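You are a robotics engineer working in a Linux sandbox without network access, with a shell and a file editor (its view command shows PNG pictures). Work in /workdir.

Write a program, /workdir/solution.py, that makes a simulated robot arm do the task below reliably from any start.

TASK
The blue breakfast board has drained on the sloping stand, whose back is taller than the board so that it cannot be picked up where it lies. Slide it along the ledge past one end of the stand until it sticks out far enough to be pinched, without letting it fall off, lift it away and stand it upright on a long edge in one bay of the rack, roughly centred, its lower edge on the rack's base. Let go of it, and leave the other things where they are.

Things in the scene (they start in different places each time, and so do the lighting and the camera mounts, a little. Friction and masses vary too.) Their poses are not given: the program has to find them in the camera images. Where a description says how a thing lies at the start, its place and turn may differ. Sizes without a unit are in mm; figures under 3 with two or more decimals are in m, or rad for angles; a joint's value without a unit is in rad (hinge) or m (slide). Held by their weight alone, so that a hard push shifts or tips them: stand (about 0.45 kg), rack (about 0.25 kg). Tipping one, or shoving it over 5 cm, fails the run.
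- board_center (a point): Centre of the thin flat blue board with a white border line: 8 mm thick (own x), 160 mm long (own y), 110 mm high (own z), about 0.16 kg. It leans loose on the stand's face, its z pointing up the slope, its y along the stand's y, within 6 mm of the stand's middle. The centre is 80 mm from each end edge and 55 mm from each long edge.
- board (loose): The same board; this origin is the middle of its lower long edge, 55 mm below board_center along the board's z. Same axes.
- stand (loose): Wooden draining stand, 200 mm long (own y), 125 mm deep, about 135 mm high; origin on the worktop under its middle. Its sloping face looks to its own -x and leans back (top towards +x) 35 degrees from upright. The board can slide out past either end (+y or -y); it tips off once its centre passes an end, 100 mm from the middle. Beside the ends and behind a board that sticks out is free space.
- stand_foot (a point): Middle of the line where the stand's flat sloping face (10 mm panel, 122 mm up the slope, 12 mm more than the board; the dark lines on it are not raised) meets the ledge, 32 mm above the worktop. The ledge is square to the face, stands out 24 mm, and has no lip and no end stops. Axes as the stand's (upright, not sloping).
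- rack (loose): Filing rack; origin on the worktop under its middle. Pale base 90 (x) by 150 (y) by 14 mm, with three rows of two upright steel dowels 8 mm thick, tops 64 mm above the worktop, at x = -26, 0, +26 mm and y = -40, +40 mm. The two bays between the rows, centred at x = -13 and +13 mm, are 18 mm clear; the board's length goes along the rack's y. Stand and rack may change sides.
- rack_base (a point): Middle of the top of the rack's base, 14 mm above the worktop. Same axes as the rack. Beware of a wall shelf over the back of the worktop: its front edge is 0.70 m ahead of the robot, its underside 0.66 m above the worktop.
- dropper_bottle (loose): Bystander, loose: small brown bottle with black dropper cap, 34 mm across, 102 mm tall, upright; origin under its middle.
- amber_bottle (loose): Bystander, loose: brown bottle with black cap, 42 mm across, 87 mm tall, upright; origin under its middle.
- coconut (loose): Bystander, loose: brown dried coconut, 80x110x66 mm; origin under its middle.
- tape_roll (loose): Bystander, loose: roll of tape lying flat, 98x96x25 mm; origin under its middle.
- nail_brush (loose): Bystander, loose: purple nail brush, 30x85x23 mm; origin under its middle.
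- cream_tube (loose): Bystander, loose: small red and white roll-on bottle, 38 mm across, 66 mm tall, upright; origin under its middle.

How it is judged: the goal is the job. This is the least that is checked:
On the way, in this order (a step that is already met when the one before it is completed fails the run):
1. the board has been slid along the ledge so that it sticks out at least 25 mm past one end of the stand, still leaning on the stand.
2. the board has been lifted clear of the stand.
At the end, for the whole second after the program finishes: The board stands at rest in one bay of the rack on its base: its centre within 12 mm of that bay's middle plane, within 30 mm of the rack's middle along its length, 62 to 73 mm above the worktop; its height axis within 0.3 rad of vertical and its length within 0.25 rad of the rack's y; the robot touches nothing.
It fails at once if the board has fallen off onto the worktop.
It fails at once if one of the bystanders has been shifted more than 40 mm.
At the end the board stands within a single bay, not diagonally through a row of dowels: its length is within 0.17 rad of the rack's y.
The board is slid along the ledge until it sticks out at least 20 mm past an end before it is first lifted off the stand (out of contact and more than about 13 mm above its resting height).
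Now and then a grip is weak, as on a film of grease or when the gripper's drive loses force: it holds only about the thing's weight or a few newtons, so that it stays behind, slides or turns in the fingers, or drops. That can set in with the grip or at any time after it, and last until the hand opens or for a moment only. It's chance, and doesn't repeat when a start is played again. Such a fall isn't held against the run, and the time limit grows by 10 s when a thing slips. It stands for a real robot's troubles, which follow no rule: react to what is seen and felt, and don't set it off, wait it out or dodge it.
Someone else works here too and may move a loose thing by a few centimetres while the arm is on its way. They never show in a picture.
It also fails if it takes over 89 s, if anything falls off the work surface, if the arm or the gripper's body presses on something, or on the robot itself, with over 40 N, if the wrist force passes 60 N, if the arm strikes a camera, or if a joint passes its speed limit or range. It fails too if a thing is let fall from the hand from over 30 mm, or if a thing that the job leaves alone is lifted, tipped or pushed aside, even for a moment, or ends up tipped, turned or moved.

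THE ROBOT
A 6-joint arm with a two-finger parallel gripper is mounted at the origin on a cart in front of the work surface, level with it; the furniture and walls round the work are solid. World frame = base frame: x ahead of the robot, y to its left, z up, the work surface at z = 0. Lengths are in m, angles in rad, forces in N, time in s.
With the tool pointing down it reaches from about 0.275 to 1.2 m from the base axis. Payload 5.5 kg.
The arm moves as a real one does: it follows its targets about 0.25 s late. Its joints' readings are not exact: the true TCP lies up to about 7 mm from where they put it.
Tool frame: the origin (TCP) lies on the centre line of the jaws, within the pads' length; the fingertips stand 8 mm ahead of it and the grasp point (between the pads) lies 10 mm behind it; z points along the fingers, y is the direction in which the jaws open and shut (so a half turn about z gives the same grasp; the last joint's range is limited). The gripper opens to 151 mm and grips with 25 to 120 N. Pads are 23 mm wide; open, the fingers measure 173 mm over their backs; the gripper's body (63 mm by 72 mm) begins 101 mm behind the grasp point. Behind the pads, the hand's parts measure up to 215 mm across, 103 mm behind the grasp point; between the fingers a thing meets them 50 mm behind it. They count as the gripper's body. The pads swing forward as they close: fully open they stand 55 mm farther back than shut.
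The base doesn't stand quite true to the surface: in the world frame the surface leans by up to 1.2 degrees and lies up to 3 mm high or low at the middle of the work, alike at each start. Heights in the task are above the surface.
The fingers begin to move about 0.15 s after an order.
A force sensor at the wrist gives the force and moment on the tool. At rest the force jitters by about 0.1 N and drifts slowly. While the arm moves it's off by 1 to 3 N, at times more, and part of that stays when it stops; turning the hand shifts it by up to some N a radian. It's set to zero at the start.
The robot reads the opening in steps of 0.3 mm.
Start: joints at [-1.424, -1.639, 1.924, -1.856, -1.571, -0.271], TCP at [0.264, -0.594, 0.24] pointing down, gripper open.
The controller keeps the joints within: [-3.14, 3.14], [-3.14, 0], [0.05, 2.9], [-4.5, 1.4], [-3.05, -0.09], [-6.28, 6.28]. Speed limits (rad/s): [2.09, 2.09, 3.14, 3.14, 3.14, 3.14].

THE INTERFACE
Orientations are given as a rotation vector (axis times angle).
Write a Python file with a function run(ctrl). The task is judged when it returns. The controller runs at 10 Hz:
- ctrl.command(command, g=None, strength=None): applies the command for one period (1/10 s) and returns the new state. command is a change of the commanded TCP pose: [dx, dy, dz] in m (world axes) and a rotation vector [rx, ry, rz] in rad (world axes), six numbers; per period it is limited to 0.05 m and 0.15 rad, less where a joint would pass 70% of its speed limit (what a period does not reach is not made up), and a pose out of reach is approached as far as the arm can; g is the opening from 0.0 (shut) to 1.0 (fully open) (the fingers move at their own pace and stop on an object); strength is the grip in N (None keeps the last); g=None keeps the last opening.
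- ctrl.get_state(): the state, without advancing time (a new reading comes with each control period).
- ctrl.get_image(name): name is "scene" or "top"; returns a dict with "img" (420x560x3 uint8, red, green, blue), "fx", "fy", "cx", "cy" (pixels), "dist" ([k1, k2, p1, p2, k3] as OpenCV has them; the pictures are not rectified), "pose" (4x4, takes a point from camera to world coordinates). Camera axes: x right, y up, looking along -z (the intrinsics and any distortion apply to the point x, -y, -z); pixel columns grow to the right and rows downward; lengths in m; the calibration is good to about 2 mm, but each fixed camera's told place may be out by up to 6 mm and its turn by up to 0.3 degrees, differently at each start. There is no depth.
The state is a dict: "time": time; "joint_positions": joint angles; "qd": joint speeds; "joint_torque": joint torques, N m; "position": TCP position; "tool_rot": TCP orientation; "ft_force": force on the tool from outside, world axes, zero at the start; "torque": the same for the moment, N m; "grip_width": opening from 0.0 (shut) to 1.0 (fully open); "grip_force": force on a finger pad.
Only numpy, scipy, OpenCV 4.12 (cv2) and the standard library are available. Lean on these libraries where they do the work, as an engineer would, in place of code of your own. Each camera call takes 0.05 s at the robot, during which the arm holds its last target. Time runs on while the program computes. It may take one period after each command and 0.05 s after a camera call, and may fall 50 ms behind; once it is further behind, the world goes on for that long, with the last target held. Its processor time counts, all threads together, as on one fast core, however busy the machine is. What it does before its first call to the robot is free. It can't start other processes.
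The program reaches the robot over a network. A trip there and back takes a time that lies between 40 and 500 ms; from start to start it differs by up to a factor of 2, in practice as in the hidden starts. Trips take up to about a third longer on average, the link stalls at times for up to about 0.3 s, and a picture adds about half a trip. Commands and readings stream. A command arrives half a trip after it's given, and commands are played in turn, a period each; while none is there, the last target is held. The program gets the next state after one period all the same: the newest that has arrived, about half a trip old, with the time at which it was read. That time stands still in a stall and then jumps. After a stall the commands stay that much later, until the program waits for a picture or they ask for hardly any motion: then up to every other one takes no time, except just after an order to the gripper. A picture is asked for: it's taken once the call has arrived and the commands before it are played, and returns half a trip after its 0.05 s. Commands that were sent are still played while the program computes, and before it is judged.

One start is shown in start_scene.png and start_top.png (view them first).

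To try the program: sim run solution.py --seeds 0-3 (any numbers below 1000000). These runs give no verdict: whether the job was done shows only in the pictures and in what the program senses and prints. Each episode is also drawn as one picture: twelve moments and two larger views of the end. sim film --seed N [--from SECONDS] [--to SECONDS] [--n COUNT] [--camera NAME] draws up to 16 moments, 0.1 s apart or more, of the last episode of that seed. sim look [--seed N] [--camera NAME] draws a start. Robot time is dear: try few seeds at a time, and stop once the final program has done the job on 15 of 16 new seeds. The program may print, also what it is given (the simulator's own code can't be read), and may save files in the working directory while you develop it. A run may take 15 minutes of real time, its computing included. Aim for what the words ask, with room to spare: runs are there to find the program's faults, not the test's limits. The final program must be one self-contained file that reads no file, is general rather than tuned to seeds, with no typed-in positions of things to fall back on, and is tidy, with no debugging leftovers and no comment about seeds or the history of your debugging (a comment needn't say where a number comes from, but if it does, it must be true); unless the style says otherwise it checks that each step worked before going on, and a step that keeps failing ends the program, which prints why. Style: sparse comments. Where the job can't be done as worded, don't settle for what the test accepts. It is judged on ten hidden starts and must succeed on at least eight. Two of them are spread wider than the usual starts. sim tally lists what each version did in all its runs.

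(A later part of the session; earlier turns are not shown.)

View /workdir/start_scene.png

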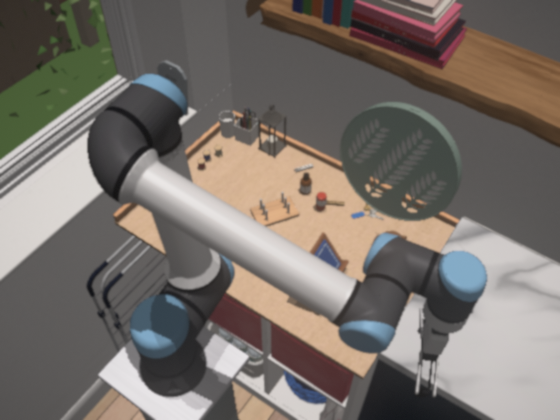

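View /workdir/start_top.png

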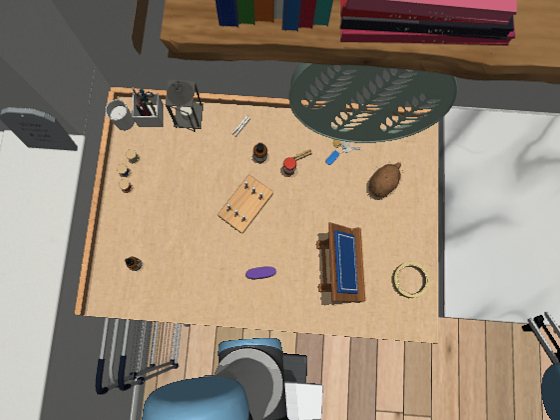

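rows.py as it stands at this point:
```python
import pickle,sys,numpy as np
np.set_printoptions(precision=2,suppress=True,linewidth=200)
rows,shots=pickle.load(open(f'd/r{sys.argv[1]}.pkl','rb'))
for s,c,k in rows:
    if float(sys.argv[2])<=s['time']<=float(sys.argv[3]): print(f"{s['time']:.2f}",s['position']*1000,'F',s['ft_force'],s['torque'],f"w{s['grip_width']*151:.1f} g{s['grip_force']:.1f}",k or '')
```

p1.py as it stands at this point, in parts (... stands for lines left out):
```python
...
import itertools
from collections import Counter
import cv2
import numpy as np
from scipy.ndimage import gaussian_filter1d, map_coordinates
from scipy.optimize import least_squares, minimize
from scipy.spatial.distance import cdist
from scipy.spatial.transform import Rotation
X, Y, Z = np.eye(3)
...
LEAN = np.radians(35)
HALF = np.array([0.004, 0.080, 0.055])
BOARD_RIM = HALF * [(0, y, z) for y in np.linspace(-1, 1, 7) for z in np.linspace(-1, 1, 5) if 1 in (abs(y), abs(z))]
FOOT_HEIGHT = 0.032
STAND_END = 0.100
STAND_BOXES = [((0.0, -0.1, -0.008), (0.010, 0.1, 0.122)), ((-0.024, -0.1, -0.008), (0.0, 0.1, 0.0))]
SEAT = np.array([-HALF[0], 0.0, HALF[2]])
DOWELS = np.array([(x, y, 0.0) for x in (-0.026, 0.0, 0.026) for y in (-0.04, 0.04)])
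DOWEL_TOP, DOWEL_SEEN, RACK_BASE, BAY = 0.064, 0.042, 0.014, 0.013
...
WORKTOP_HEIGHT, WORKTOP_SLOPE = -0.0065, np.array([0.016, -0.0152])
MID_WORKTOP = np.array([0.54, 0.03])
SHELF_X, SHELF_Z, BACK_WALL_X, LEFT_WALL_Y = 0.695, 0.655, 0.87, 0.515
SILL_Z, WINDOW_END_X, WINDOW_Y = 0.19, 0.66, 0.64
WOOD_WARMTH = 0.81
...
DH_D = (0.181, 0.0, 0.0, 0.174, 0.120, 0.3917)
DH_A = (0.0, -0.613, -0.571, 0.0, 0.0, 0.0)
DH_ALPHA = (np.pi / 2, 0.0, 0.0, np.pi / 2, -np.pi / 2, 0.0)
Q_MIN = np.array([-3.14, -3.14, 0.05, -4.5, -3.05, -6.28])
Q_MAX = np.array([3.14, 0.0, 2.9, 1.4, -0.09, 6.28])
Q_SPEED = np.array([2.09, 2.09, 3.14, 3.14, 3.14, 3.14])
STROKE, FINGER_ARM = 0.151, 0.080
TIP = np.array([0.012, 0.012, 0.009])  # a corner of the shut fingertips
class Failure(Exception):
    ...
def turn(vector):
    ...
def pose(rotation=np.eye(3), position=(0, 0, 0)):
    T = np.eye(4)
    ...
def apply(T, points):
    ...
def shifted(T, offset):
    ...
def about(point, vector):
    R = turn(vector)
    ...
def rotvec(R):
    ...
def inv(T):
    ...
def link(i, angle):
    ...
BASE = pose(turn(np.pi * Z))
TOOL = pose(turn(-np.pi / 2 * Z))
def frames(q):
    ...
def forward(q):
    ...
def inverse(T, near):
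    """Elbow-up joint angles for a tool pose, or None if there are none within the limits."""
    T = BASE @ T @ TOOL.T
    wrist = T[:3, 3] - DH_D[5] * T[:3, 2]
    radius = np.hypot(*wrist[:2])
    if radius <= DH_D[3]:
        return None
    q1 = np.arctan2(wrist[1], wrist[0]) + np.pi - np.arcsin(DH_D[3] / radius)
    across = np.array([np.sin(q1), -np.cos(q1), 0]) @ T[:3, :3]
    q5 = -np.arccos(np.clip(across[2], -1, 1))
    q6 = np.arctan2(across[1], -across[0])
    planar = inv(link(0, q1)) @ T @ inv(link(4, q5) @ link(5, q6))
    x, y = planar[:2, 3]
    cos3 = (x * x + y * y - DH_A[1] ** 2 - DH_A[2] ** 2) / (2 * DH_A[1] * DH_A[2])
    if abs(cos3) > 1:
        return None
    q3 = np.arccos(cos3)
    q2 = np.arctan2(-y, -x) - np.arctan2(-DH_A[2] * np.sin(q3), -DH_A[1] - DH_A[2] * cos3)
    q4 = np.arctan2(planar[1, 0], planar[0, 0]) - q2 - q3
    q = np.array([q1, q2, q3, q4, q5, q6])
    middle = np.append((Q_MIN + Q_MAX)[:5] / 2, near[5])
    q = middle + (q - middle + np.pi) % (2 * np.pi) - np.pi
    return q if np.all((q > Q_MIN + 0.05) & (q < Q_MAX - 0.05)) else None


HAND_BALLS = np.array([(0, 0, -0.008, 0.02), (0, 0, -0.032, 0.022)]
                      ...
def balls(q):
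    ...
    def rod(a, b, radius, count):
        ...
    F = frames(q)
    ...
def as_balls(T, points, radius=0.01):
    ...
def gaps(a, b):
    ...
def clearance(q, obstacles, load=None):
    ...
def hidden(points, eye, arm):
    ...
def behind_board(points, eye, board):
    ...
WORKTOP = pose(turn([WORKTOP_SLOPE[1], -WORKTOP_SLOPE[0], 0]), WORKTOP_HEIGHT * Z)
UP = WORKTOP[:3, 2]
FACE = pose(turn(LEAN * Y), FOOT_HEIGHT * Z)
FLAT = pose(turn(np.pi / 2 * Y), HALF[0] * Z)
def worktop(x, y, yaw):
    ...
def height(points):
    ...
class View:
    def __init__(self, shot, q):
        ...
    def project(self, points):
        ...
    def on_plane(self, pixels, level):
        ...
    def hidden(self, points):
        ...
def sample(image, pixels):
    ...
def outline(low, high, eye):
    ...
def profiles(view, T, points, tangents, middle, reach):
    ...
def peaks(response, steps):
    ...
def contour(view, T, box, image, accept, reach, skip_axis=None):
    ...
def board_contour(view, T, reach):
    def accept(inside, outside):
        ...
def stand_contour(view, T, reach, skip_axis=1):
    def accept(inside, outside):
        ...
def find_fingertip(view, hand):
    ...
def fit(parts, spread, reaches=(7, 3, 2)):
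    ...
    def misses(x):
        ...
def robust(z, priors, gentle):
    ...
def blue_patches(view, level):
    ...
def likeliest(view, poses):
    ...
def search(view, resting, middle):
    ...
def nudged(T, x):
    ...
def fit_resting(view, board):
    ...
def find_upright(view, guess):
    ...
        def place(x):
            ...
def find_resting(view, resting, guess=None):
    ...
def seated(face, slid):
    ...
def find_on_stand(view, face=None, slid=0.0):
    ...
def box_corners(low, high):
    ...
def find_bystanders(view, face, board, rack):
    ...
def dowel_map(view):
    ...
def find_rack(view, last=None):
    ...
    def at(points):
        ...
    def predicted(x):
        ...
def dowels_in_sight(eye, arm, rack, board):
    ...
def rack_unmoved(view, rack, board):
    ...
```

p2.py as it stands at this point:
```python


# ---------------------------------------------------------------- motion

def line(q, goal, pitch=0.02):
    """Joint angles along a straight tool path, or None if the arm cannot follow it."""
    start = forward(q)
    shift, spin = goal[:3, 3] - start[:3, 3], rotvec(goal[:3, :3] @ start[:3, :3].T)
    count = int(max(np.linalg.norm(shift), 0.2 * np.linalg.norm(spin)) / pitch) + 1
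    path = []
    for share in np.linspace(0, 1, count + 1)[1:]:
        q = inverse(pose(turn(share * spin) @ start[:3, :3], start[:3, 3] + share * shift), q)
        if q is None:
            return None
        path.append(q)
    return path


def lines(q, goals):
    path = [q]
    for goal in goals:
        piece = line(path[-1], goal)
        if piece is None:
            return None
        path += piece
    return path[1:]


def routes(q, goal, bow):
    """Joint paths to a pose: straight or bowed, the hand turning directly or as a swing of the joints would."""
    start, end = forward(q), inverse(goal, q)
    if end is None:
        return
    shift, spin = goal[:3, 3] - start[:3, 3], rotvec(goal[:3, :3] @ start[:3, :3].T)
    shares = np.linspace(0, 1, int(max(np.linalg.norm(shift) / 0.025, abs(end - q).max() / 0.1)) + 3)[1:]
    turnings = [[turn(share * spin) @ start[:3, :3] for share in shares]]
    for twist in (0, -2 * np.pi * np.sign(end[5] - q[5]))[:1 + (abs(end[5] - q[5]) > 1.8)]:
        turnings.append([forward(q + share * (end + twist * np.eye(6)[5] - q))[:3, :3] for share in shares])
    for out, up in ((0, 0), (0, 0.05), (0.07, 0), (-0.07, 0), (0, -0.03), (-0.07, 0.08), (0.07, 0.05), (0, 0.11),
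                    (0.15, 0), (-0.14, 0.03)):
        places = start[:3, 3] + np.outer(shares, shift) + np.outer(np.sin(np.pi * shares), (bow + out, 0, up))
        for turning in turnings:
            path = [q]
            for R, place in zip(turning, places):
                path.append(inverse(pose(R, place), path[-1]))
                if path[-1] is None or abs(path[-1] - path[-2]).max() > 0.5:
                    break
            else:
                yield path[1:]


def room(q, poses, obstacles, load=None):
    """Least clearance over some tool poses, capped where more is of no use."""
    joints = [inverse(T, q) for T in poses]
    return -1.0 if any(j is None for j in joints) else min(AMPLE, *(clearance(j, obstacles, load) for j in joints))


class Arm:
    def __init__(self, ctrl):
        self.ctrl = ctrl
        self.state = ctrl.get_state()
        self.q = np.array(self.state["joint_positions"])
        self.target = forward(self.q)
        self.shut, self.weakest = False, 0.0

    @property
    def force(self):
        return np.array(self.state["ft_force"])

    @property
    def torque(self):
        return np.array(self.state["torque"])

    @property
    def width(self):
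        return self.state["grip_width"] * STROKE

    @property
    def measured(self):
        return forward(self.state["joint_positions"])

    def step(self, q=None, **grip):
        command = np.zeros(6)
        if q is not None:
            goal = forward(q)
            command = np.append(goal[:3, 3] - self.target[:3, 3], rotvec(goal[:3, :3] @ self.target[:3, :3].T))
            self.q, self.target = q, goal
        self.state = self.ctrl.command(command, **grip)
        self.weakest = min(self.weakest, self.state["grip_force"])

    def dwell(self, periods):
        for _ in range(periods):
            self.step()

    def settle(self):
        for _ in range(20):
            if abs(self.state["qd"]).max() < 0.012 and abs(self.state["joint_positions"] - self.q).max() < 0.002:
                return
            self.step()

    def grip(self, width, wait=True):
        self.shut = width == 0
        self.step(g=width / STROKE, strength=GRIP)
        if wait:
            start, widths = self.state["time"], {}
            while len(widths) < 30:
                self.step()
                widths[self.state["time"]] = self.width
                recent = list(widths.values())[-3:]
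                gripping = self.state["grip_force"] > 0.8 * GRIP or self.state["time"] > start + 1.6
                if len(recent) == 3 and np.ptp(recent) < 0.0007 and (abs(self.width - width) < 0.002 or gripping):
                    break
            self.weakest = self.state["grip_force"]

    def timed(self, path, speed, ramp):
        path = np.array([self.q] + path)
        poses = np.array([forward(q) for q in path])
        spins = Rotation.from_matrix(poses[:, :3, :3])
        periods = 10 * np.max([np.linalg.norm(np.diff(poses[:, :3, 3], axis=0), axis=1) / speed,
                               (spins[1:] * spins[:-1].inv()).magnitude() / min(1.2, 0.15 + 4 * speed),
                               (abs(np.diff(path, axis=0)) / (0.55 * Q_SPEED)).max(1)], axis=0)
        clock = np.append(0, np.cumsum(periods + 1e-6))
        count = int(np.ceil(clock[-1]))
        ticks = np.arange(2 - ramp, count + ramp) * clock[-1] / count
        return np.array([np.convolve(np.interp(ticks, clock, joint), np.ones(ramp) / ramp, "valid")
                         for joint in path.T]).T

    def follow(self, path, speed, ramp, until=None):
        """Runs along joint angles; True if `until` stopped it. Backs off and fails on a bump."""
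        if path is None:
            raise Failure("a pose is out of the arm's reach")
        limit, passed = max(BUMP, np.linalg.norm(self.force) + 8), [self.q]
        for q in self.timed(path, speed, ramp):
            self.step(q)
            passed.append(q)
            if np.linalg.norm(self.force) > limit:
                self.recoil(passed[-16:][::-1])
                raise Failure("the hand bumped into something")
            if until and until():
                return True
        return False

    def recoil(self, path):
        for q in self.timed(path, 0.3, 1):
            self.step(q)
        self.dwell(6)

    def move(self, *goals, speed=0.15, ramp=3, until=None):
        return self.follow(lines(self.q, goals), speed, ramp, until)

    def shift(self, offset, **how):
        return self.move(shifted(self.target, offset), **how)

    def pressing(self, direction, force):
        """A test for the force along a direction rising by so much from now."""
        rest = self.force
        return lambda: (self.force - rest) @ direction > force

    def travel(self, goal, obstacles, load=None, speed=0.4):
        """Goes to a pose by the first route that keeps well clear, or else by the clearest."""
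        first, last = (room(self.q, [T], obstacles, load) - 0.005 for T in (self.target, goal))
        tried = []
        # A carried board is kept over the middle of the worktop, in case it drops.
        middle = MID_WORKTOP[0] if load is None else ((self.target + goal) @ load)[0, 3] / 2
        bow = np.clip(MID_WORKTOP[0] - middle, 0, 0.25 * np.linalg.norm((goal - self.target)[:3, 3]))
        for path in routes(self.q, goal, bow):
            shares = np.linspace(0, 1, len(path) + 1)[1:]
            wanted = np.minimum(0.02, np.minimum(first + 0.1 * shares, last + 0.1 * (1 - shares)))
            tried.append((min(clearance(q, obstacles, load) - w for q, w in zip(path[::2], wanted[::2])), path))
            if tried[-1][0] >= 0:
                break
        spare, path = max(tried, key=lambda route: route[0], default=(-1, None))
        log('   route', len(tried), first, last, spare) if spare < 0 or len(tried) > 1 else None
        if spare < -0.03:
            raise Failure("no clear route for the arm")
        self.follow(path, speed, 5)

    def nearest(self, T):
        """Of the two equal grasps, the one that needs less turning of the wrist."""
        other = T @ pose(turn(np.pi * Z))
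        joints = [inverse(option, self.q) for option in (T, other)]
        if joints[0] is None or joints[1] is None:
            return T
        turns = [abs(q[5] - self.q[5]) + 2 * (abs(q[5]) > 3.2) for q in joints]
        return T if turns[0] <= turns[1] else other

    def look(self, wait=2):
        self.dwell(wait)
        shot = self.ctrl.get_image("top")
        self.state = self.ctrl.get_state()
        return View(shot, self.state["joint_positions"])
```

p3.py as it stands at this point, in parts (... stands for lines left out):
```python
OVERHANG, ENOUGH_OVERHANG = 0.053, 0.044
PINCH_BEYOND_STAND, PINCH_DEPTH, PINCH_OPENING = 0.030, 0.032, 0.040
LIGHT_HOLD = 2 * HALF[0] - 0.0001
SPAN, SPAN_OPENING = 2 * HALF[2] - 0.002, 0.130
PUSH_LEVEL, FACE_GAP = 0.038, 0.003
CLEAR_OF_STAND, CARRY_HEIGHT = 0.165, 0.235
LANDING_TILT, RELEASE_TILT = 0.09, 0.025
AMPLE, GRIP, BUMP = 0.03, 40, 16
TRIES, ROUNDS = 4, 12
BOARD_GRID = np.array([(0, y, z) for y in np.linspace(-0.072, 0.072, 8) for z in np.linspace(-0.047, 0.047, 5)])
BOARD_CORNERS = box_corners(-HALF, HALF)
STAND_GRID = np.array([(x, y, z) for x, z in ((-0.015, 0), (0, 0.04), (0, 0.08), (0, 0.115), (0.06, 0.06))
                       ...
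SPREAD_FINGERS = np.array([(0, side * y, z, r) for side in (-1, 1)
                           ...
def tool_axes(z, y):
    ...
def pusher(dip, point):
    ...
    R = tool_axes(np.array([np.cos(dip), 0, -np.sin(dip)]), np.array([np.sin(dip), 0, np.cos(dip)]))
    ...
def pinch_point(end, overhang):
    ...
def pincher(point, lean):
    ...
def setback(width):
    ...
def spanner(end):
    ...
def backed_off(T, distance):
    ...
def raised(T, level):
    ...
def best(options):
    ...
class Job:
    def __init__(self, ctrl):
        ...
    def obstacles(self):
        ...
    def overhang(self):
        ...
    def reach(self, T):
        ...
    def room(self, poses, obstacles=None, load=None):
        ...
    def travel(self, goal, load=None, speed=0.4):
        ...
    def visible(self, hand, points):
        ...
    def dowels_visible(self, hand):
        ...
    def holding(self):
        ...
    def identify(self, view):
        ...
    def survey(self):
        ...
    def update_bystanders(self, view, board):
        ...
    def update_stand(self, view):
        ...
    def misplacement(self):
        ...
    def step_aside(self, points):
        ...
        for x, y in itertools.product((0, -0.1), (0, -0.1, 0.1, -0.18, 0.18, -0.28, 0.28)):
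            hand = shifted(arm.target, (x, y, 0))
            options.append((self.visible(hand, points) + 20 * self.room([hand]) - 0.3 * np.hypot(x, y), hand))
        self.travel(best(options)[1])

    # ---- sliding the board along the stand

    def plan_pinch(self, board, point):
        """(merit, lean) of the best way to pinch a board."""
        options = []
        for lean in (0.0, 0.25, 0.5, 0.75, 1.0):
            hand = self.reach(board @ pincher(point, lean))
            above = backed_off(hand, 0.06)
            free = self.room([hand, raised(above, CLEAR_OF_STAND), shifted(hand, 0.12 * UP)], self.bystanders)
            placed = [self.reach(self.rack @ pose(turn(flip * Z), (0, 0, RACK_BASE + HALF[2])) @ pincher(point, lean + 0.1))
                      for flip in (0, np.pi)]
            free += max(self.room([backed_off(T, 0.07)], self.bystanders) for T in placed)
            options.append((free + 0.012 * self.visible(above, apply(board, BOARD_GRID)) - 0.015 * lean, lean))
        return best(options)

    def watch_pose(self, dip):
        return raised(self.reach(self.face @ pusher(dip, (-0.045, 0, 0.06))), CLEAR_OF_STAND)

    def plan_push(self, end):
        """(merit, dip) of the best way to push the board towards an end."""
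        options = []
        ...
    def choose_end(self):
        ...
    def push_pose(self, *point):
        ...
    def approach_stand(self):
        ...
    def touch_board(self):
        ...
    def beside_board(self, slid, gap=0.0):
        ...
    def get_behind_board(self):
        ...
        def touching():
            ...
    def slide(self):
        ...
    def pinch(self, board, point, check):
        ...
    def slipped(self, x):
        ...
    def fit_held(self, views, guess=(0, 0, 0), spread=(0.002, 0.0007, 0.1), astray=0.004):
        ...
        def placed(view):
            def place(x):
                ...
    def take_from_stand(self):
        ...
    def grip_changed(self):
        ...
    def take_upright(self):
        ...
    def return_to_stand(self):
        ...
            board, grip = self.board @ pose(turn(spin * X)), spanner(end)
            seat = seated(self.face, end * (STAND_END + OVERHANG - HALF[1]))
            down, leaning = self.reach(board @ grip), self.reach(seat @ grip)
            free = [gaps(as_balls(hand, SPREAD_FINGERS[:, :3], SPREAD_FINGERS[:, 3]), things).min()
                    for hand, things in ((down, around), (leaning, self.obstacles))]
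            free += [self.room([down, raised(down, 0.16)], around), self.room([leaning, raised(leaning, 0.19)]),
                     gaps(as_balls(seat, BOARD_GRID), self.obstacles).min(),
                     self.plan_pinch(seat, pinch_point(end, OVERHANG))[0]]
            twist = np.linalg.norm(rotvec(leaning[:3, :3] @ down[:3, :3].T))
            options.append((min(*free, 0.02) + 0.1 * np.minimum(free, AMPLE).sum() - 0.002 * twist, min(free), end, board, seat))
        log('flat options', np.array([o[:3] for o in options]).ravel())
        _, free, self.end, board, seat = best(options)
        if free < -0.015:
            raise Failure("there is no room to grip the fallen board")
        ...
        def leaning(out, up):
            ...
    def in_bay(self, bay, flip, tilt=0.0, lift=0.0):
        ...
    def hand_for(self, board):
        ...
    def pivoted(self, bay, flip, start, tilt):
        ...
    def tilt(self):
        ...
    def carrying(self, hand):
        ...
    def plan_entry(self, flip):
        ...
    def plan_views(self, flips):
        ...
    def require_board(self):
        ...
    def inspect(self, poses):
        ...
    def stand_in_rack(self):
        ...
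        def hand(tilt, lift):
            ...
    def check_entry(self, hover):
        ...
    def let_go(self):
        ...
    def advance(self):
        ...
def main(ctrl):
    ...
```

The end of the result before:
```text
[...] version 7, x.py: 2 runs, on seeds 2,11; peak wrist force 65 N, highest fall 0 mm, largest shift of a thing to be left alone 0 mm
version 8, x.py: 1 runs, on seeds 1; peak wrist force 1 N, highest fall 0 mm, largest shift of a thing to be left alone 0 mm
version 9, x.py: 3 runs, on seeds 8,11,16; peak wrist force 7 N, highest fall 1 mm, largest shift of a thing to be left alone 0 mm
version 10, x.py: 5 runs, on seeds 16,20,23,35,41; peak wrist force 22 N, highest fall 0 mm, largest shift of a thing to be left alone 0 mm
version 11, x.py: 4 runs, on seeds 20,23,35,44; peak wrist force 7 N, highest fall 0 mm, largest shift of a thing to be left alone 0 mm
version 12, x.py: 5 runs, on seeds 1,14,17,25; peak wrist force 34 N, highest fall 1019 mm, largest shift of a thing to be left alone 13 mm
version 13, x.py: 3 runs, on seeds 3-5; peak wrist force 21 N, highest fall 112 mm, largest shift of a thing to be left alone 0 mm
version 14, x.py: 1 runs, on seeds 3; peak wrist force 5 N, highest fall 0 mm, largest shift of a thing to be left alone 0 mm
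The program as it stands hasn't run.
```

```bash
cd /workdir && sim film --seed 3 --from 26 --to 34 --n 16; python3 rows.py 3 26 33
```

```text
picture: /workdir/pics/part_2_3.png
26.57 [467.37 223.2  106.6 ] F [-0.16 -0.04 -2.57] [2.31 0.36 0.02] w6.4 g45.3 
26.65 [467.35 223.22 106.6 ] F [-0.26 -0.08 -2.64] [2.31 0.36 0.02] w6.4 g45.3 
26.80 [467.36 223.22 106.63] F [-0.04 -0.   -2.55] [2.31 0.36 0.02] w6.4 g45.3 
26.84 [467.38 223.21 106.63] F [-0.13  0.05 -2.49] [2.32 0.36 0.02] w6.4 g45.3 
26.98 [467.43 223.04 106.25] F [-0.05 -0.09 -2.41] [2.3  0.37 0.01] w6.4 g45.3 
27.08 [467.45 222.76 105.62] F [-0.08 -0.19 -2.42] [2.31 0.36 0.02] w6.4 g45.3 
27.19 [467.52 222.41 104.81] F [-0.2  -0.34 -2.59] [2.3  0.36 0.02] w6.4 g45.3 
27.28 [467.56 222.08 104.07] F [-0.4  -0.01 -2.58] [2.3  0.36 0.03] w6.4 g45.3 
27.39 [467.61 221.67 103.15] F [-0.28  0.05 -2.38] [2.31 0.36 0.02] w6.4 g45.3 
27.47 [467.66 221.38 102.5 ] F [-0.13 -0.22 -2.81] [2.32 0.37 0.02] w6.4 g45.3 
27.59 [467.74 220.89 101.43] F [-0.08 -0.38 -3.07] [2.3  0.37 0.02] w6.4 g45.3 
27.68 [467.79 220.58 100.75] F [-0.35 -0.63 -2.43] [2.31 0.36 0.02] w6.4 g45.3 
27.78 [467.84 220.22  99.91] F [-0.37 -0.73 -2.51] [2.3  0.36 0.01] w6.4 g45.3 
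27.87 [467.88 219.9   99.25] F [-0.22 -0.7  -2.41] [2.3  0.36 0.02] w6.4 g45.3 
28.00 [467.94 219.4   98.14] F [-0.04 -0.72 -2.51] [2.3  0.36 0.02] w6.4 g45.3 
28.07 [467.96 219.11  97.48] F [-0.16 -0.7  -2.41] [2.3  0.36 0.02] w6.4 g45.3 
28.18 [468.03 218.74  96.66] F [-0.24 -0.01 -1.9 ] [2.28 0.34 0.02] w6.4 g45.5 
28.29 [468.17 218.33  95.75] F [-0.94  0.95  0.03] [2.26 0.29 0.05] w6.4 g45.8 {'g': 0.26490066225165565, 'strength': 40}
28.40 [468.34 217.95  94.92] F [-0.61  1.23  1.01] [2.08 0.15 0.07] w6.4 g46.0 
28.48 [468.45 217.64  94.27] F [-0.77  1.85  1.58] [1.99 0.03 0.11] w6.4 g46.1 
28.55 [468.54 217.39  93.76] F [-1.07  1.27  2.88] [1.59 0.01 0.02] w6.4 g46.2 
28.69 [468.54 216.91  92.83] F [-0.25  0.2  -0.53] [1.92 0.23 0.01] w12.6 g0.0 
28.78 [468.38 216.69  92.37] F [-0.05  0.17 -0.23] [1.91 0.22 0.02] w27.4 g0.0 
28.87 [468.36 216.6   92.2 ] F [-0.06  0.19 -0.62] [1.9  0.23 0.01] w39.4 g0.0 {'g': 0.052450331125827816}
28.98 [468.33 216.6   92.13] F [ 0.03 -0.12 -0.67] [1.9  0.23 0.02] w39.9 g0.0 
29.09 [468.23 217.27  93.03] F [ 0.06 -0.46 -0.71] [1.9  0.22 0.02] w39.9 g0.0 
29.19 [468.01 219.18  95.58] F [-0.59 -0.16 -1.64] [1.9  0.23 0.02] w39.9 g0.0 
29.30 [467.67 222.95 100.74] F [-0.59 -0.61  0.21] [1.91 0.23 0.02] w32.4 g0.0 
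29.39 [467.28 227.18 106.58] F [-0.31  0.02  0.54] [1.89 0.22 0.01] w17.6 g0.0 
29.45 [466.97 230.16 110.68] F [ 1.05 -3.28  1.2 ] [0.99 0.08 0.05] w8.9 g0.6 
29.60 [466.08 238.31 121.95] F [-0.22 -0.4  -1.83] [1.91 0.17 0.03] w8.1 g1.6 
29.68 [465.6  242.49 127.79] F [ 0.62 -0.36 -1.81] [1.91 0.17 0.03] w8.1 g1.5 {'g': 0.0}
29.75 [465.25 245.3  131.72] F [ 0.79 -0.44 -2.2 ] [2.03 0.18 0.02] w8.1 g1.5 
29.88 [464.61 248.98 139.01] F [ 1.04 -0.88 -2.02] [2.24 0.24 0.05] w7.8 g1.6 
29.99 [464.3  250.5  145.71] F [-0.31 -0.19 -1.99] [2.4  0.37 0.02] w7.8 g4.2 
30.05 [464.17 250.95 149.54] F [ 0.3   0.61 -2.52] [2.65 0.43 0.  ] w7.5 g8.5 
30.19 [464.06 251.59 156.89] F [-0.2  -0.58 -1.57] [2.31 0.35 0.01] w4.7 g41.6 
30.26 [464.   251.74 158.81] F [-0.45 -0.17 -1.82] [2.32 0.33 0.02] w4.7 g41.6 
30.38 [463.86 251.79 160.68] F [ 0.01 -0.57 -2.48] [2.34 0.34 0.02] w4.7 g41.6 
31.03 [463.75 251.83 161.92] F [-0.15 -0.2  -2.46] [2.35 0.34 0.02] w4.7 g41.6 
31.18 [463.74 251.81 161.9 ] F [-0.13 -0.18 -2.55] [2.36 0.34 0.02] w4.7 g41.6 
31.26 [463.75 251.81 161.92] F [-0.09 -0.19 -2.72] [2.36 0.34 0.01] w4.7 g41.6 
31.39 [463.77 251.82 161.92] F [-0.22 -0.25 -2.59] [2.36 0.34 0.01] w4.7 g41.6 
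31.50 [463.78 251.83 161.94] F [-0.06 -0.22 -2.5 ] [2.35 0.34 0.02] w4.7 g41.6 
31.61 [463.75 251.83 161.93] F [ 0.02 -0.24 -2.58] [2.35 0.34 0.02] w4.7 g41.6 
31.70 [463.71 251.41 161.95] F [ 0.04  0.57 -2.55] [2.46 0.33 0.04] w4.7 g41.6 
31.77 [463.32 249.52 162.14] F [-0.17  0.25 -2.53] [2.54 0.32 0.06] w4.7 g41.6 
31.90 [461.64 240.03 163.26] F [ 0.29  2.04 -4.14] [2.6  0.31 0.05] w4.7 g41.6 
31.99 [459.55 226.73 165.04] F [-0.58  1.48 -2.49] [2.61 0.26 0.07] w4.7 g41.6 
32.08 [456.67 209.31 167.23] F [-0.02  0.68 -2.51] [2.58 0.21 0.07] w4.7 g41.6 
32.20 [450.27 173.94 171.36] F [-1.61  1.22 -2.87] [2.39 0.13 0.06] w4.7 g41.6 
32.27 [445.25 148.92 173.94] F [ 2.67  1.4  -1.74] [2.26 0.09 0.05] w4.7 g41.6 
32.38 [437.69 113.3  177.35] F [-1.87 -0.85 -1.75] [2.11 0.03 0.04] w4.7 g41.6 
32.46 [430.82  82.79 179.98] F [-0.55 -0.67 -1.15] [ 1.98 -0.01  0.03] w4.7 g41.6 
32.53 [424.39  55.31 182.18] F [-1.25 -1.16 -2.85] [ 1.89 -0.06  0.04] w4.7 g41.6 
32.71 [409.16  -7.43 186.87] F [ 1.91  0.88 -0.69] [ 1.7  -0.13  0.03] w4.7 g41.6 
32.74 [406.29 -19.01 187.74] F [ 0.57 -1.73 -1.97] [ 1.5  -0.14  0.03] w4.7 g41.6 
32.89 [394.55 -65.02 191.25] F [-0.5   0.11 -3.71] [ 1.61 -0.19  0.03] w4.7 g41.6 
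32.96 [389.58 -84.99 192.71] F [ 0.14 -2.15 -2.59] [ 1.58 -0.21  0.02] w4.7 g41.6
```

View /workdir/pics/part_2_3.png

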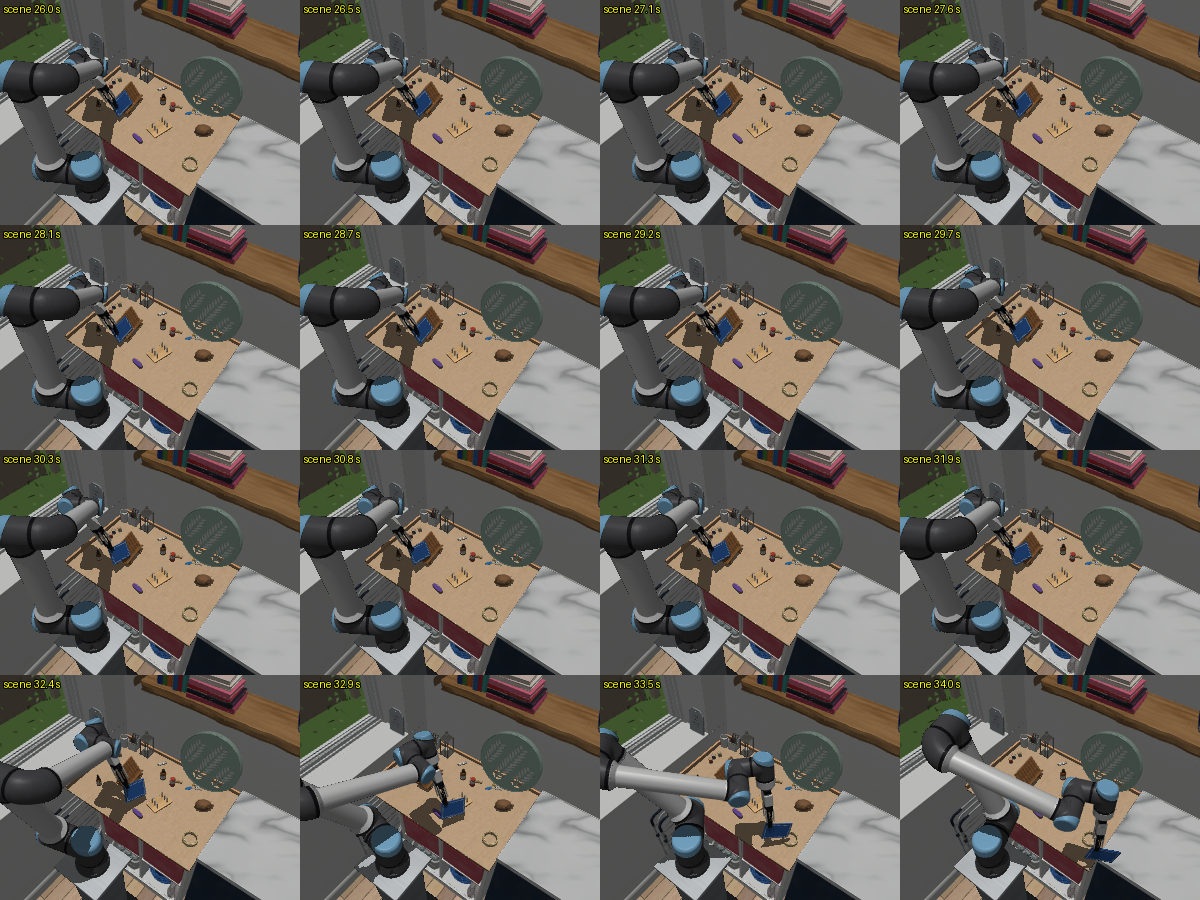

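```bash
cd /workdir && python3 rows.py 3 23.8 26.6; cat kinsim.py
```

```text
23.92 [467.97 221.12  96.88] F [-0.07  0.49 -0.  ] [1.9  0.22 0.02] w39.9 g0.0 
24.05 [468.27 217.85  92.38] F [ 0.82  0.09 -0.33] [1.89 0.22 0.02] w39.9 g0.0 
24.16 [468.43 216.26  90.22] F [-0.24 -0.49 -0.98] [1.9  0.23 0.02] w39.9 g0.0 {'g': 0.0, 'strength': 40}
24.25 [468.49 215.55  89.26] F [-0.16  0.2  -0.58] [1.9  0.23 0.03] w39.9 g0.0 
24.31 [468.55 215.28  88.91] F [-0.39 -0.   -0.72] [1.89 0.23 0.02] w39.9 g0.0 
24.45 [468.57 214.96  88.46] F [-0.36 -0.01 -0.37] [1.9  0.23 0.02] w39.9 g0.0 
24.55 [468.59 214.88  88.35] F [-0.31  0.11 -0.52] [1.91 0.23 0.02] w36.3 g0.0 
24.65 [468.6  214.84  88.29] F [-0.14  0.15 -0.4 ] [1.9  0.21 0.02] w20.4 g0.0 
24.76 [468.63 214.83  88.26] F [-0.45 -0.12 -0.47] [ 1.96  0.19 -0.03] w6.4 g41.5 
24.86 [468.63 214.81  88.25] F [-0.45  0.22 -0.57] [ 1.97  0.17 -0.03] w6.4 g41.5 
24.96 [468.61 214.8   88.24] F [-0.43 -0.13 -0.62] [ 1.95  0.18 -0.04] w6.4 g41.5 
25.01 [468.61 214.79  88.23] F [-0.29 -0.08 -0.85] [ 1.98  0.2  -0.04] w7.3 g19.7 
25.16 [468.58 214.78  88.19] F [-0.05 -0.24 -1.3 ] [1.99 0.12 0.01] w7.5 g14.7 
25.25 [468.57 214.78  88.2 ] F [ 0.12 -0.11 -1.2 ] [1.98 0.13 0.02] w7.5 g14.6 
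25.31 [468.58 214.78  88.21] F [-0.07 -0.23 -1.23] [1.99 0.12 0.01] w7.5 g14.6 
25.45 [468.47 214.98  88.61] F [-0.26 -0.04 -1.24] [ 2.05  0.21 -0.01] w7.5 g14.6 
25.49 [468.46 215.17  89.03] F [-0.1  -0.42 -1.71] [2.11 0.21 0.02] w7.5 g14.6 
25.65 [468.24 216.77  92.38] F [ 0.05 -0.05 -1.9 ] [2.33 0.29 0.09] w7.5 g14.6 
25.72 [468.12 217.79  94.62] F [-0.24 -0.36 -1.65] [2.33 0.27 0.09] w7.5 g14.6 
25.83 [467.89 219.75  98.91] F [ 0.24 -0.45 -1.86] [2.3  0.39 0.  ] w6.4 g45.3 
25.95 [467.7  221.41 102.54] F [ 0.14 -0.59 -2.71] [2.3  0.35 0.02] w6.4 g45.3 
26.57 [467.37 223.2  106.6 ] F [-0.16 -0.04 -2.57] [2.31 0.36 0.02] w6.4 g45.3 
import sys,time
exec(open('p1.py').read()+open('p2.py').read()+open('p3.py').read())
np.set_printoptions(precision=3,suppress=True,linewidth=180)
MODE=sys.argv[3] if len(sys.argv)>3 else ''
notes=[]
def log(*a): notes.append((round(C.t,1),)+a)
Q0=np.array([-1.424,-1.639,1.924,-1.856,-1.571,-0.271])
class Ctrl:
    def __init__(s): s.q=Q0.copy(); s.T=forward(s.q); s.t=0; s.g=1; s.w=1; s.tq=np.zeros(3); s.minc=1; s.at=0; s.vmax=0; s.gf=0
    def get_state(s): return dict(time=s.t,joint_positions=s.q,qd=np.zeros(6),ft_force=np.zeros(3),torque=s.tq.copy(),grip_width=s.w,grip_force=s.gf)
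    def command(s,c,g=None,strength=None):
        assert np.linalg.norm(c[:3])<=0.05 and np.linalg.norm(c[3:])<=0.15,c
        s.T=pose(turn(c[3:])@s.T[:3,:3],s.T[:3,3]+c[:3]); q=inverse(s.T,s.q); s.t+=.1
        s.vmax=max(s.vmax,(abs(q-s.q)*10/Q_SPEED).max()); s.q=q
        if g is not None:
            f=sys._getframe(3).f_code.co_name; s.w=g; s.gf=0
            if g==0 and f=='pinch': s.w=.006/STROKE; s.gf=50
            if g==0 and f=='return_to_stand': s.w=.108/STROKE; s.gf=50
        if J.holding(): W.setdefault('bx',[]).append((s.T@J.held)[0,3])
        if np.any(c) and round(s.t*10)%2:
            cl=clearance(q,W['by'],J.held if J.holding() else None)
            if cl<s.minc: s.minc,s.at=cl,s.t
        return s.get_state()
class V:
    eye=np.array([.305,.04,1.36])
    def __init__(s,q): s.arm=np.vstack(balls(q)); s.hand=forward(q)
    def hidden(s,p): return hidden(p,s.eye,s.arm)
def look(s,wait=2): s.dwell(wait+3); s.ctrl.tq=s.ctrl.tq+.3; s.state=s.ctrl.get_state(); return V(s.q)
Arm.look=look
def find_rack(v,last=None): return None if v.hidden(apply(W['rack'],DOWELS+.042*Z)).sum()>1 else W['rack']
def find_on_stand(v,face=None,slid=0.):
    h=v.hidden(apply(seated(W['face'],slid),BOARD_GRID)).mean(); W['hid']=max(W['hid'],h*(h<.6 or sys._getframe(2).f_code.co_name!='<lambda>'))
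    return None if W.get('flat') is not None else (W['face'],slid)
find_on_stand.info=0
def find_resting(v,r): b=W.pop('flat'); return b
find_resting.info=0
def find_bystanders(*a): return W['by']
def find_upright(v,g): W['fin']=v.hidden(apply(g,BOARD_GRID)).mean(); return g
def rack_unmoved(*a): return True
rack_unmoved.info=0
def likeliest(*a): return 0
def fit(*a): return np.zeros(3),0,0
def touch(s): s.arm.dwell(40); s.touched=True
Job.touch_board=touch
def fh(s,views,guess=(0,0,0),spread=0,astray=0):
    x=np.zeros(9)
    if len(views)==2:
        W['seen']=[round(1-v.hidden(apply(v.hand@s.held,BOARD_GRID)).mean(),2) for v in views]
        if MODE=='turn' and not s.turned: x[2]=max(.2,1.1-s.tilt())
        if MODE=='flat' and 'dropped' not in W:
            W['dropped']=1; C.w=0; s.arm.step(); p=(views[0].hand@s.held)[:2,3]
            for _ in range(200):
                b=worktop(*(p+rng.normal(0,.07,2)),rng.uniform(0,6.3))@FLAT
                if .33<b[0,3]<.72 and -.38<b[1,3]<.42 and gaps(as_balls(b,BOARD_GRID),np.vstack([W['by'],as_balls(W['face'],STAND_GRID),as_balls(W['rack'],DOWELS)])).min()>.02: break
            W['flat']=b; raise Failure('drop')
    return 1,x,np.ones(7)*.01
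Job.fit_held=fh
_init=Job.__init__
def init(s,c):
    global J; J=s; _init(s,c)
Job.__init__=init
pr=print
def print(*a): notes.append(a)
T=[]
for seed in range(int(sys.argv[1]),int(sys.argv[2])):
    rng=np.random.default_rng(seed)
    while True:
        sx,sy=rng.uniform(.41,.67),rng.uniform(-.35,.26); rx,ry=rng.uniform(.39,.66),rng.uniform(-.33,.3)
        face=worktop(sx,sy,np.pi/2+rng.uniform(-.08,.6))@FACE; rack=worktop(rx,ry,rng.uniform(.55,1.35))
        P=np.array([(.76,.13),(.73,-.02),(.70,-.3),(.39,.37)])+rng.uniform(-.04,.04,(4,2))
        by=np.array([(x,y,z,r) for (x,y),r,h in zip(P,(.025,.023,.05,.022),(.08,.08,.05,.08)) for z in (.03,h)])
        if np.hypot(sx-rx,sy+.04-ry)>.22 and abs(sy+.04-ry)>.18 and gaps(by,np.vstack([as_balls(face,STAND_GRID),as_balls(rack,DOWELS*1.8+.02*Z)])).min()>.015: break
    W=dict(face=face,rack=rack,by=by,hid=0); notes.clear(); C=Ctrl(); t=time.time()
    main(C)
    ok='done' in str(notes[-1]); g=lambda k:[n[2:] for n in notes if len(n)>1 and n[1]==k]
    sight=[int(c[0]) for c in g('check')]; fails=[n[0] for n in notes if len(n)==1 and ' s: ' in n[0] and 'drop' not in n[0]]
    T.append((ok,C.t,C.minc,C.vmax,time.time()-t,min(sight or [0])<2,J.end>0,(np.array(W['bx'])<.42).sum()/10,len(W['bx'])/10))
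    if not ok or fails or C.minc<0.0 or min(sight)<2 or min(W['seen'])<.4 or W['hid']>.4 or W['fin']>.3 or C.vmax>.68:
        pr(seed,ok,f'stand {sx:.2f} {sy:.2f} rack {rx:.2f} {ry:.2f} t {C.t:.0f} clear {C.minc:.3f}@{C.at:.1f} v {C.vmax:.2f}','end',J.end,'lean',g('lean'),'sight',sight,np.array(W.get('seen')),round(W['hid'],2),W.get('fin'),np.array(g('entry')).ravel(),fails[:2])
    if int(sys.argv[2])-int(sys.argv[1])==1: [pr(*n) for n in notes]
T=np.array(T);pr('mean',T.mean(0),'max',T.max(0),'min',T.min(0))
```

```bash
cd /workdir && export OMP_NUM_THREADS=1 && python3 kinsim.py 2 3 flat; nproc
```

```text
2 False stand 0.44 -0.29 rack 0.44 0.23 t 58 clear -0.023@44.3 v 0.53 end 1.0 lean [(0.0,), (0.0,), (0.0,), (0.0,), (0.0,)] sight [] [0.85 0.78] 0.1 None [] ["44.0 s: a pose is out of the arm's reach", "48.7 s: a pose is out of the arm's reach"]
0.3 survey on the stand [ 0.426 -0.259  0.084] None 0
0.3 ends [ 0.198  1.     0.524  0.23  -1.     0.524] [ 0.437 -0.286  0.037] 0.0 [ 0.444  0.227 -0.003]
3.0 stand 0.0 0.0 0
3.0 ends [ 0.198  1.     0.524  0.23  -1.     0.524] [ 0.437 -0.286  0.037] 0.0 [ 0.444  0.227 -0.003]
4.1 stand 0.0 0.0 0
12.8 stand 0.0 -0.051000000000000004 0
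12.8 overhang 0.031 0.0
14.2 stand 0.0 -0.073 0
14.2 overhang 0.05299999999999999 0.0
14.9 lean 0.0
15.4    route 3 0.024999999999999998 0.024999999999999998 0.014700560341656742
17.6 stand 0.0 -0.073 0
21.0 lifted 0.5196152422706632 0.006 50
21.9 views (np.float64(-0.04042209028182116), 3.141592653589793) [0.029 0.067 0.047 0.052]
26.9 s: drop
28.2 survey flat [ 0.409 -0.022  0.004] None 0
the board lies on the worktop; leaning it on the stand again
28.2 empty stand [0. 0. 0.] 0
28.2 flat options [ 0.033  0.03   1.     0.036  0.03   1.     0.033  0.03  -1.     0.036  0.03  -1.   ]
33.6 spanned 0.108 [0. 0. 0.]
40.9 survey on the stand [ 0.358 -0.286  0.083] None 0
40.9 lean 0.0
44.0 stand 0.0 0.073 0
44.0 s: a pose is out of the arm's reach
44.3    route 5 -0.027821243271792955 0.024999999999999998 0.003853842852632263
46.1 survey on the stand [ 0.358 -0.286  0.083] None 0
46.1 lean 0.0
46.5    route 5 0.024999999999999998 -0.027821243271792622 0.0038538428526323325
48.7 stand 0.0 0.073 0
48.7 s: a pose is out of the arm's reach
49.0    route 5 -0.027821243271792622 0.024999999999999998 0.003853842852632041
50.8 survey on the stand [ 0.358 -0.286  0.083] None 0
50.8 lean 0.0
51.2    route 5 0.024999999999999998 -0.027821243271792622 0.003853842852632041
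53.4 stand 0.0 0.073 0
53.4 s: a pose is out of the arm's reach
53.7    route 5 -0.027821243271792955 0.024999999999999998 0.003853842852632263
55.5 survey on the stand [ 0.358 -0.286  0.083] None 0
55.5 lean 0.0
55.9    route 5 0.024999999999999998 -0.027821243271792622 0.0038538428526323325
58.1 stand 0.0 0.073 0
58.1 s: a pose is out of the arm's reach
stopped: a pose is out of the arm's reach
mean [ 0.    58.1   -0.023  0.526  1.302  1.     1.     0.     7.5  ] max [ 0.    58.1   -0.023  0.526  1.302  1.     1.     0.     7.5  ] min [ 0.    58.1   -0.023  0.526  1.302  1.     1.     0.     7.5  ]
1
```

```bash
cd /workdir && export OMP_NUM_THREADS=1 && cat > t9.py <<'E'
import sys
sys.argv=['x','2','3','flat']
import io,contextlib
with contextlib.redirect_stdout(io.StringIO()): exec(open('kinsim.py').read())
b=seated(J.face,0.073); p=pinch_point(1,OVERHANG)
pr(J.plan_pinch(b,p))
for lean in (0,.25,.5,.75,1):
    hand=b@pincher(p,lean); ab=backed_off(hand,.06)
    pr(lean,[round(J.room([T],J.bystanders),3) for T in (hand,ab,raised(ab,CLEAR_OF_STAND),shifted(hand,.12*UP))],inverse(hand,J.arm.q), hand[:3,3])
E
python3 t9.py
```

```text
(np.float64(-0.9589), 0.0)
0 [-1.0, np.float64(-0.019), np.float64(-0.022), np.float64(0.013)] None [ 0.302 -0.3    0.093]
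0.25 [-1.0, -1.0, -1.0, np.float64(0.016)] None [ 0.305 -0.299  0.093]
0.5 [-1.0, -1.0, -1.0, -1.0] None [ 0.307 -0.298  0.094]
0.75 [-1.0, -1.0, -1.0, -1.0] None [ 0.308 -0.296  0.095]
1 [-1.0, -1.0, -1.0, -1.0] None [ 0.309 -0.294  0.097]
```

```bash
cd /workdir && export OMP_NUM_THREADS=1 && cat >> t9.py <<'E'
pr(J.arm.q)
hand=b@pincher(p,0)
Q_MAX[:]+=1; Q_MIN[:]-=1
pr(inverse(hand,J.arm.q), inverse(hand,Q0))
E
python3 t9.py | tail -2
```

```text
[-1.263 -2.697  2.794 -2.297 -1.52  -4.767]
[-1.242 -2.421  2.868 -2.648 -1.532 -4.75 ] [-1.242 -2.421  2.868 -2.648 -1.532  1.533]
```

```bash
cd /workdir && export OMP_NUM_THREADS=1 && cat > t9.py <<'E'
import sys
sys.argv=['x','2','3','flat']
src=open('kinsim.py').read().replace("pr=print\n","""pr=print
_pp=Job.plan_pinch
def pp(s,b,p):
    r=_pp(s,b,p); h=s.reach(b@pincher(p,r[1])); pr('PP',C.t,b[:3,3],p,r,h[:3,3],inverse(h,s.arm.q)); return r
Job.plan_pinch=pp
""")
exec(src)
E
python3 t9.py | grep PP
```

```text
PP 0.30000000000000004 [ 0.358 -0.286  0.083] [0.    0.057 0.023] (np.float64(0.04960863773520817), 1.0) [ 0.309 -0.294  0.097] [-2.323 -1.977  2.706 -1.325 -0.869 -0.299]
PP 0.30000000000000004 [ 0.494 -0.231  0.084] [ 0.    -0.057  0.023] (np.float64(0.0711), 0.0) [ 0.544 -0.203  0.095] [-0.37  -1.666  2.529 -2.902 -2.01   2.286]
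PP 3.0000000000000013 [ 0.358 -0.286  0.083] [0.    0.057 0.023] (np.float64(0.04960863773520817), 1.0) [ 0.309 -0.294  0.097] [-2.323 -1.977  2.706 -1.325 -0.869 -0.299]
PP 3.0000000000000013 [ 0.494 -0.231  0.084] [ 0.    -0.057  0.023] (np.float64(0.0711), 0.0) [ 0.544 -0.203  0.095] [-0.37  -1.666  2.529 -2.902 -2.01  -3.998]
PP 14.899999999999963 [ 0.494 -0.231  0.084] [ 0.    -0.057  0.023] (np.float64(0.0711), 0.0) [ 0.544 -0.203  0.095] [-0.37  -1.666  2.529 -2.902 -2.01  -3.998]
PP 28.20000000000013 [ 0.358 -0.286  0.083] [0.    0.057 0.023] (np.float64(0.04960863773520817), 1.0) [ 0.309 -0.294  0.097] [-2.323 -1.977  2.706 -1.325 -0.869 -0.299]
PP 28.20000000000013 [ 0.358 -0.286  0.083] [0.    0.057 0.023] (np.float64(0.04960863773520817), 1.0) [ 0.309 -0.294  0.097] [-2.323 -1.977  2.706 -1.325 -0.869 -0.299]
PP 28.20000000000013 [ 0.494 -0.231  0.084] [ 0.    -0.057  0.023] (np.float64(0.0711), 0.0) [ 0.544 -0.203  0.095] [-0.37  -1.666  2.529 -2.902 -2.01  -3.998]
PP 28.20000000000013 [ 0.494 -0.231  0.084] [ 0.    -0.057  0.023] (np.float64(0.0711), 0.0) [ 0.544 -0.203  0.095] [-0.37  -1.666  2.529 -2.902 -2.01  -3.998]
PP 40.90000000000031 [ 0.358 -0.286  0.083] [0.    0.057 0.023] (np.float64(-0.9589), 0.0) [ 0.302 -0.3    0.093] None
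PP 46.100000000000385 [ 0.358 -0.286  0.083] [0.    0.057 0.023] (np.float64(-0.9589), 0.0) [ 0.302 -0.3    0.093] None
PP 50.80000000000045 [ 0.358 -0.286  0.083] [0.    0.057 0.023] (np.float64(-0.9589), 0.0) [ 0.302 -0.3    0.093] None
PP 55.50000000000052 [ 0.358 -0.286  0.083] [0.    0.057 0.023] (np.float64(-0.9589), 0.0) [ 0.302 -0.3    0.093] None
```

```bash
cd /workdir && python3 - <<'E'
import re
s=open('p1.py').read()
s=s.replace("""    middle = np.append((Q_MIN + Q_MAX)[:5] / 2, near[5])
""","""    middle = np.append((Q_MIN + Q_MAX)[:5] / 2, np.clip(near[5], -3, 3))
""") if False else s
s=s.replace("""    q = middle + (q - middle + np.pi) % (2 * np.pi) - np.pi
    return""","""    q = middle + (q - middle + np.pi) % (2 * np.pi) - np.pi
    if abs(q[5]) > Q_MAX[5] - 0.05:
        q[5] -= np.copysign(2 * np.pi, q[5])
    return""")
open('p1.py','w').write(s)
s=open('p2.py').read()
old=s[s.index("def line("):s.index("def lines(")]
new='''def track(q, poses):
    """Joint angles through closely spaced tool poses, or None if the arm cannot follow them."""
    path = [q]
    for T in poses:
        path.append(inverse(T, path[-1]))
        if path[-1] is None or abs(path[-1] - path[-2]).max() > 0.5:
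            return None
    return path[1:]


def line(q, goal):
    start = forward(q)
    shift, spin = goal[:3, 3] - start[:3, 3], rotvec(goal[:3, :3] @ start[:3, :3].T)
    count = int(max(np.linalg.norm(shift) / 0.02, np.linalg.norm(spin) / 0.1)) + 1
    return track(q, (pose(turn(share * spin) @ start[:3, :3], start[:3, 3] + share * shift)
                     for share in np.linspace(0, 1, count + 1)[1:]))


'''
s=s.replace(old,new)
old=s[s.index("        for turning in turnings:"):s.index("def room(")]
new='''        yield from filter(None, (track(q, map(pose, turning, places)) for turning in turnings))


'''
s=s.replace(old,new)
open('p2.py','w').write(s)
s=open('p3.py').read()
old=s[s.index("    def plan_pinch("):s.index("    def watch_pose(")]
print(old)
E
export OMP_NUM_THREADS=1; python3 kinsim.py 0 30 flat
```

```text
    def plan_pinch(self, board, point):
        """(merit, lean) of the best way to pinch a board."""
        options = []
        for lean in (0.0, 0.25, 0.5, 0.75, 1.0):
            hand = self.reach(board @ pincher(point, lean))
            above = backed_off(hand, 0.06)
            free = self.room([hand, raised(above, CLEAR_OF_STAND), shifted(hand, 0.12 * UP)], self.bystanders)
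            placed = [self.reach(self.rack @ pose(turn(flip * Z), (0, 0, RACK_BASE + HALF[2])) @ pincher(point, lean + 0.1))
                      for flip in (0, np.pi)]
            free += max(self.room([backed_off(T, 0.07)], self.bystanders) for T in placed)
            options.append((free + 0.012 * self.visible(above, apply(board, BOARD_GRID)) - 0.015 * lean, lean))
        return best(options)


3 True stand 0.43 -0.21 rack 0.61 0.04 t 53 clear 0.052@29.5 v 0.54 end -1.0 lean [(0.0,), (0.0,)] sight [4] [0.82 0.8 ] 0.1 0.0 [-0.013  0.     0.09   0.09 ] ['27.3 s: there is no room to grip the fallen board']
21 True stand 0.63 0.08 rack 0.45 -0.21 t 64 clear -0.003@10.3 v 0.44 end 1.0 lean [(0.0,), (0.0,)] sight [4] [0.8  0.68] 0.2 0.0 [-0.013  0.     0.09   0.09 ] []
mean [ 1.    66.88   0.034  0.519  1.519  0.     0.767  2.393 24.553] max [ 1.    70.7    0.085  0.546  2.249  0.     1.    12.5   29.9  ] min [ 1.    52.5   -0.003  0.436  1.035  0.     0.     0.    22.6  ]
```

```bash
cd /workdir && python3 - <<'E'
s=open('p3.py').read()
old=s[s.index("    def plan_pinch("):s.index("    def watch_pose(")]
new='''    def plan_pinch(self, board, point):
        """(merit, lean, clearance) of the best way to pinch a board."""
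        options = []
        for lean in (0.0, 0.25, 0.5, 0.75, 1.0):
            hand = self.reach(board @ pincher(point, lean))
            above = backed_off(hand, 0.06)
            free = self.room([hand, raised(above, CLEAR_OF_STAND), shifted(hand, 0.12 * UP)], self.bystanders)
            placed = [self.reach(self.in_bay(0, flip) @ pincher(point, lean + 0.1)) for flip in (0, np.pi)]
            later = max(self.room([backed_off(T, 0.07)], self.bystanders) for T in placed)
            seen = self.visible(above, apply(board, BOARD_GRID))
            options.append((free + later + 0.012 * seen - 0.015 * lean, lean, free))
        return best(options)

'''
s=s.replace(old,new)
s=s.replace("self.plan_pinch(seat, pinch_point(end, OVERHANG))[0]]","self.plan_pinch(seat, pinch_point(end, OVERHANG))[2]]")
open('p3.py','w').write(s)
E
export OMP_NUM_THREADS=1; python3 kinsim.py 0 120; python3 kinsim.py 0 40 turn;  python3 kinsim.py 30 60 flat
```

```text
21 True stand 0.63 0.08 rack 0.45 -0.21 t 39 clear -0.003@10.3 v 0.44 end 1 lean [(0.0,)] sight [4] [0.8  0.68] 0.2 0.0 [-0.013  0.     0.09   0.09 ] []
52 True stand 0.57 0.00 rack 0.53 -0.33 t 39 clear -0.000@9.5 v 0.54 end 1 lean [(0.0,)] sight [4] [0.85 0.72] 0.02 0.0 [-0.013  0.     0.09   0.09 ] []
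98 True stand 0.66 0.17 rack 0.41 -0.15 t 39 clear -0.002@9.9 v 0.54 end 1 lean [(0.0,)] sight [4] [0.82 0.72] 0.18 0.0 [-0.013  0.     0.09   0.09 ] []
112 True stand 0.67 0.25 rack 0.60 -0.17 t 40 clear 0.014@10.3 v 0.54 end 1 lean [(0.0,)] sight [4] [0.85 0.68] 0.5 0.0 [-0.013  0.     0.09   0.09 ] []
mean [ 1.    39.41   0.039  0.515  0.849  0.     0.6    1.793 16.92 ] max [ 1.    40.9    0.091  0.549  1.337  0.     1.    11.3   18.1  ] min [ 1.    38.    -0.003  0.41   0.608  0.     0.     0.    15.9  ]
1 True stand 0.45 0.24 rack 0.53 -0.26 t 45 clear -0.016@33.7 v 0.53 end 1 lean [(0.0,)] sight [6] [0.85 0.72] 0.12 0.0 [-0.013  0.     0.84   1.1  ] []
3 True stand 0.43 -0.21 rack 0.61 0.04 t 48 clear -0.021@36.9 v 0.54 end -1 lean [(0.0,)] sight [4] [0.62 0.5 ] 0.1 0.0 [0.013 3.142 0.24  1.1  ] []
21 True stand 0.63 0.08 rack 0.45 -0.21 t 48 clear -0.003@10.3 v 0.41 end 1 lean [(0.0,)] sight [5] [0.78 0.45] 0.2 0.0 [-0.013  3.142  0.39   1.1  ] []
24 True stand 0.46 0.14 rack 0.53 -0.20 t 45 clear -0.006@37.7 v 0.53 end -1 lean [(0.0,)] sight [6] [0.82 0.72] 0.08 0.0 [-0.013  3.142  0.99   1.1  ] []
34 True stand 0.50 -0.13 rack 0.47 0.29 t 47 clear -0.009@38.1 v 0.51 end -1 lean [(0.0,)] sight [3] [0.78 0.03] 0.05 0.0 [0.013 6.283 0.09  1.1  ] []
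mean [ 1.    44.185  0.021  0.508  1.008  0.     0.525  2.29  21.613] max [ 1.    49.3    0.067  0.544  1.386  0.     1.    12.3   26.7  ] min [ 1.    41.1   -0.021  0.413  0.699  0.     0.     0.    18.8  ]
32 True stand 0.52 -0.01 rack 0.50 -0.23 t 52 clear 0.025@10.5 v 0.52 end 1.0 lean [(0.0,), (0.0,)] sight [4] [0.82 0.7 ] 0.02 0.0 [-0.013  0.     0.09   0.09 ] ['27.3 s: there is no room to grip the fallen board']
38 True stand 0.54 -0.20 rack 0.58 0.07 t 54 clear 0.033@33.3 v 0.52 end 1.0 lean [(0.0,), (0.0,)] sight [3] [0.82 0.78] 0.08 0.0 [-0.013  0.     0.09   0.09 ] ['27.7 s: there is no room to grip the fallen board']
52 True stand 0.57 0.00 rack 0.53 -0.33 t 66 clear -0.000@9.5 v 0.54 end 1.0 lean [(0.0,), (0.0,)] sight [4] [0.85 0.72] 0.1 0.0 [-0.013  0.     0.09   0.09 ] []
mean [ 1.    64.81   0.029  0.515  1.271  0.     0.8    2.66  23.463] max [ 1.    70.5    0.063  0.546  1.857  0.     1.    12.8   27.1  ] min [ 1.    51.8   -0.     0.435  0.987  0.     0.     0.    21.8  ]
```

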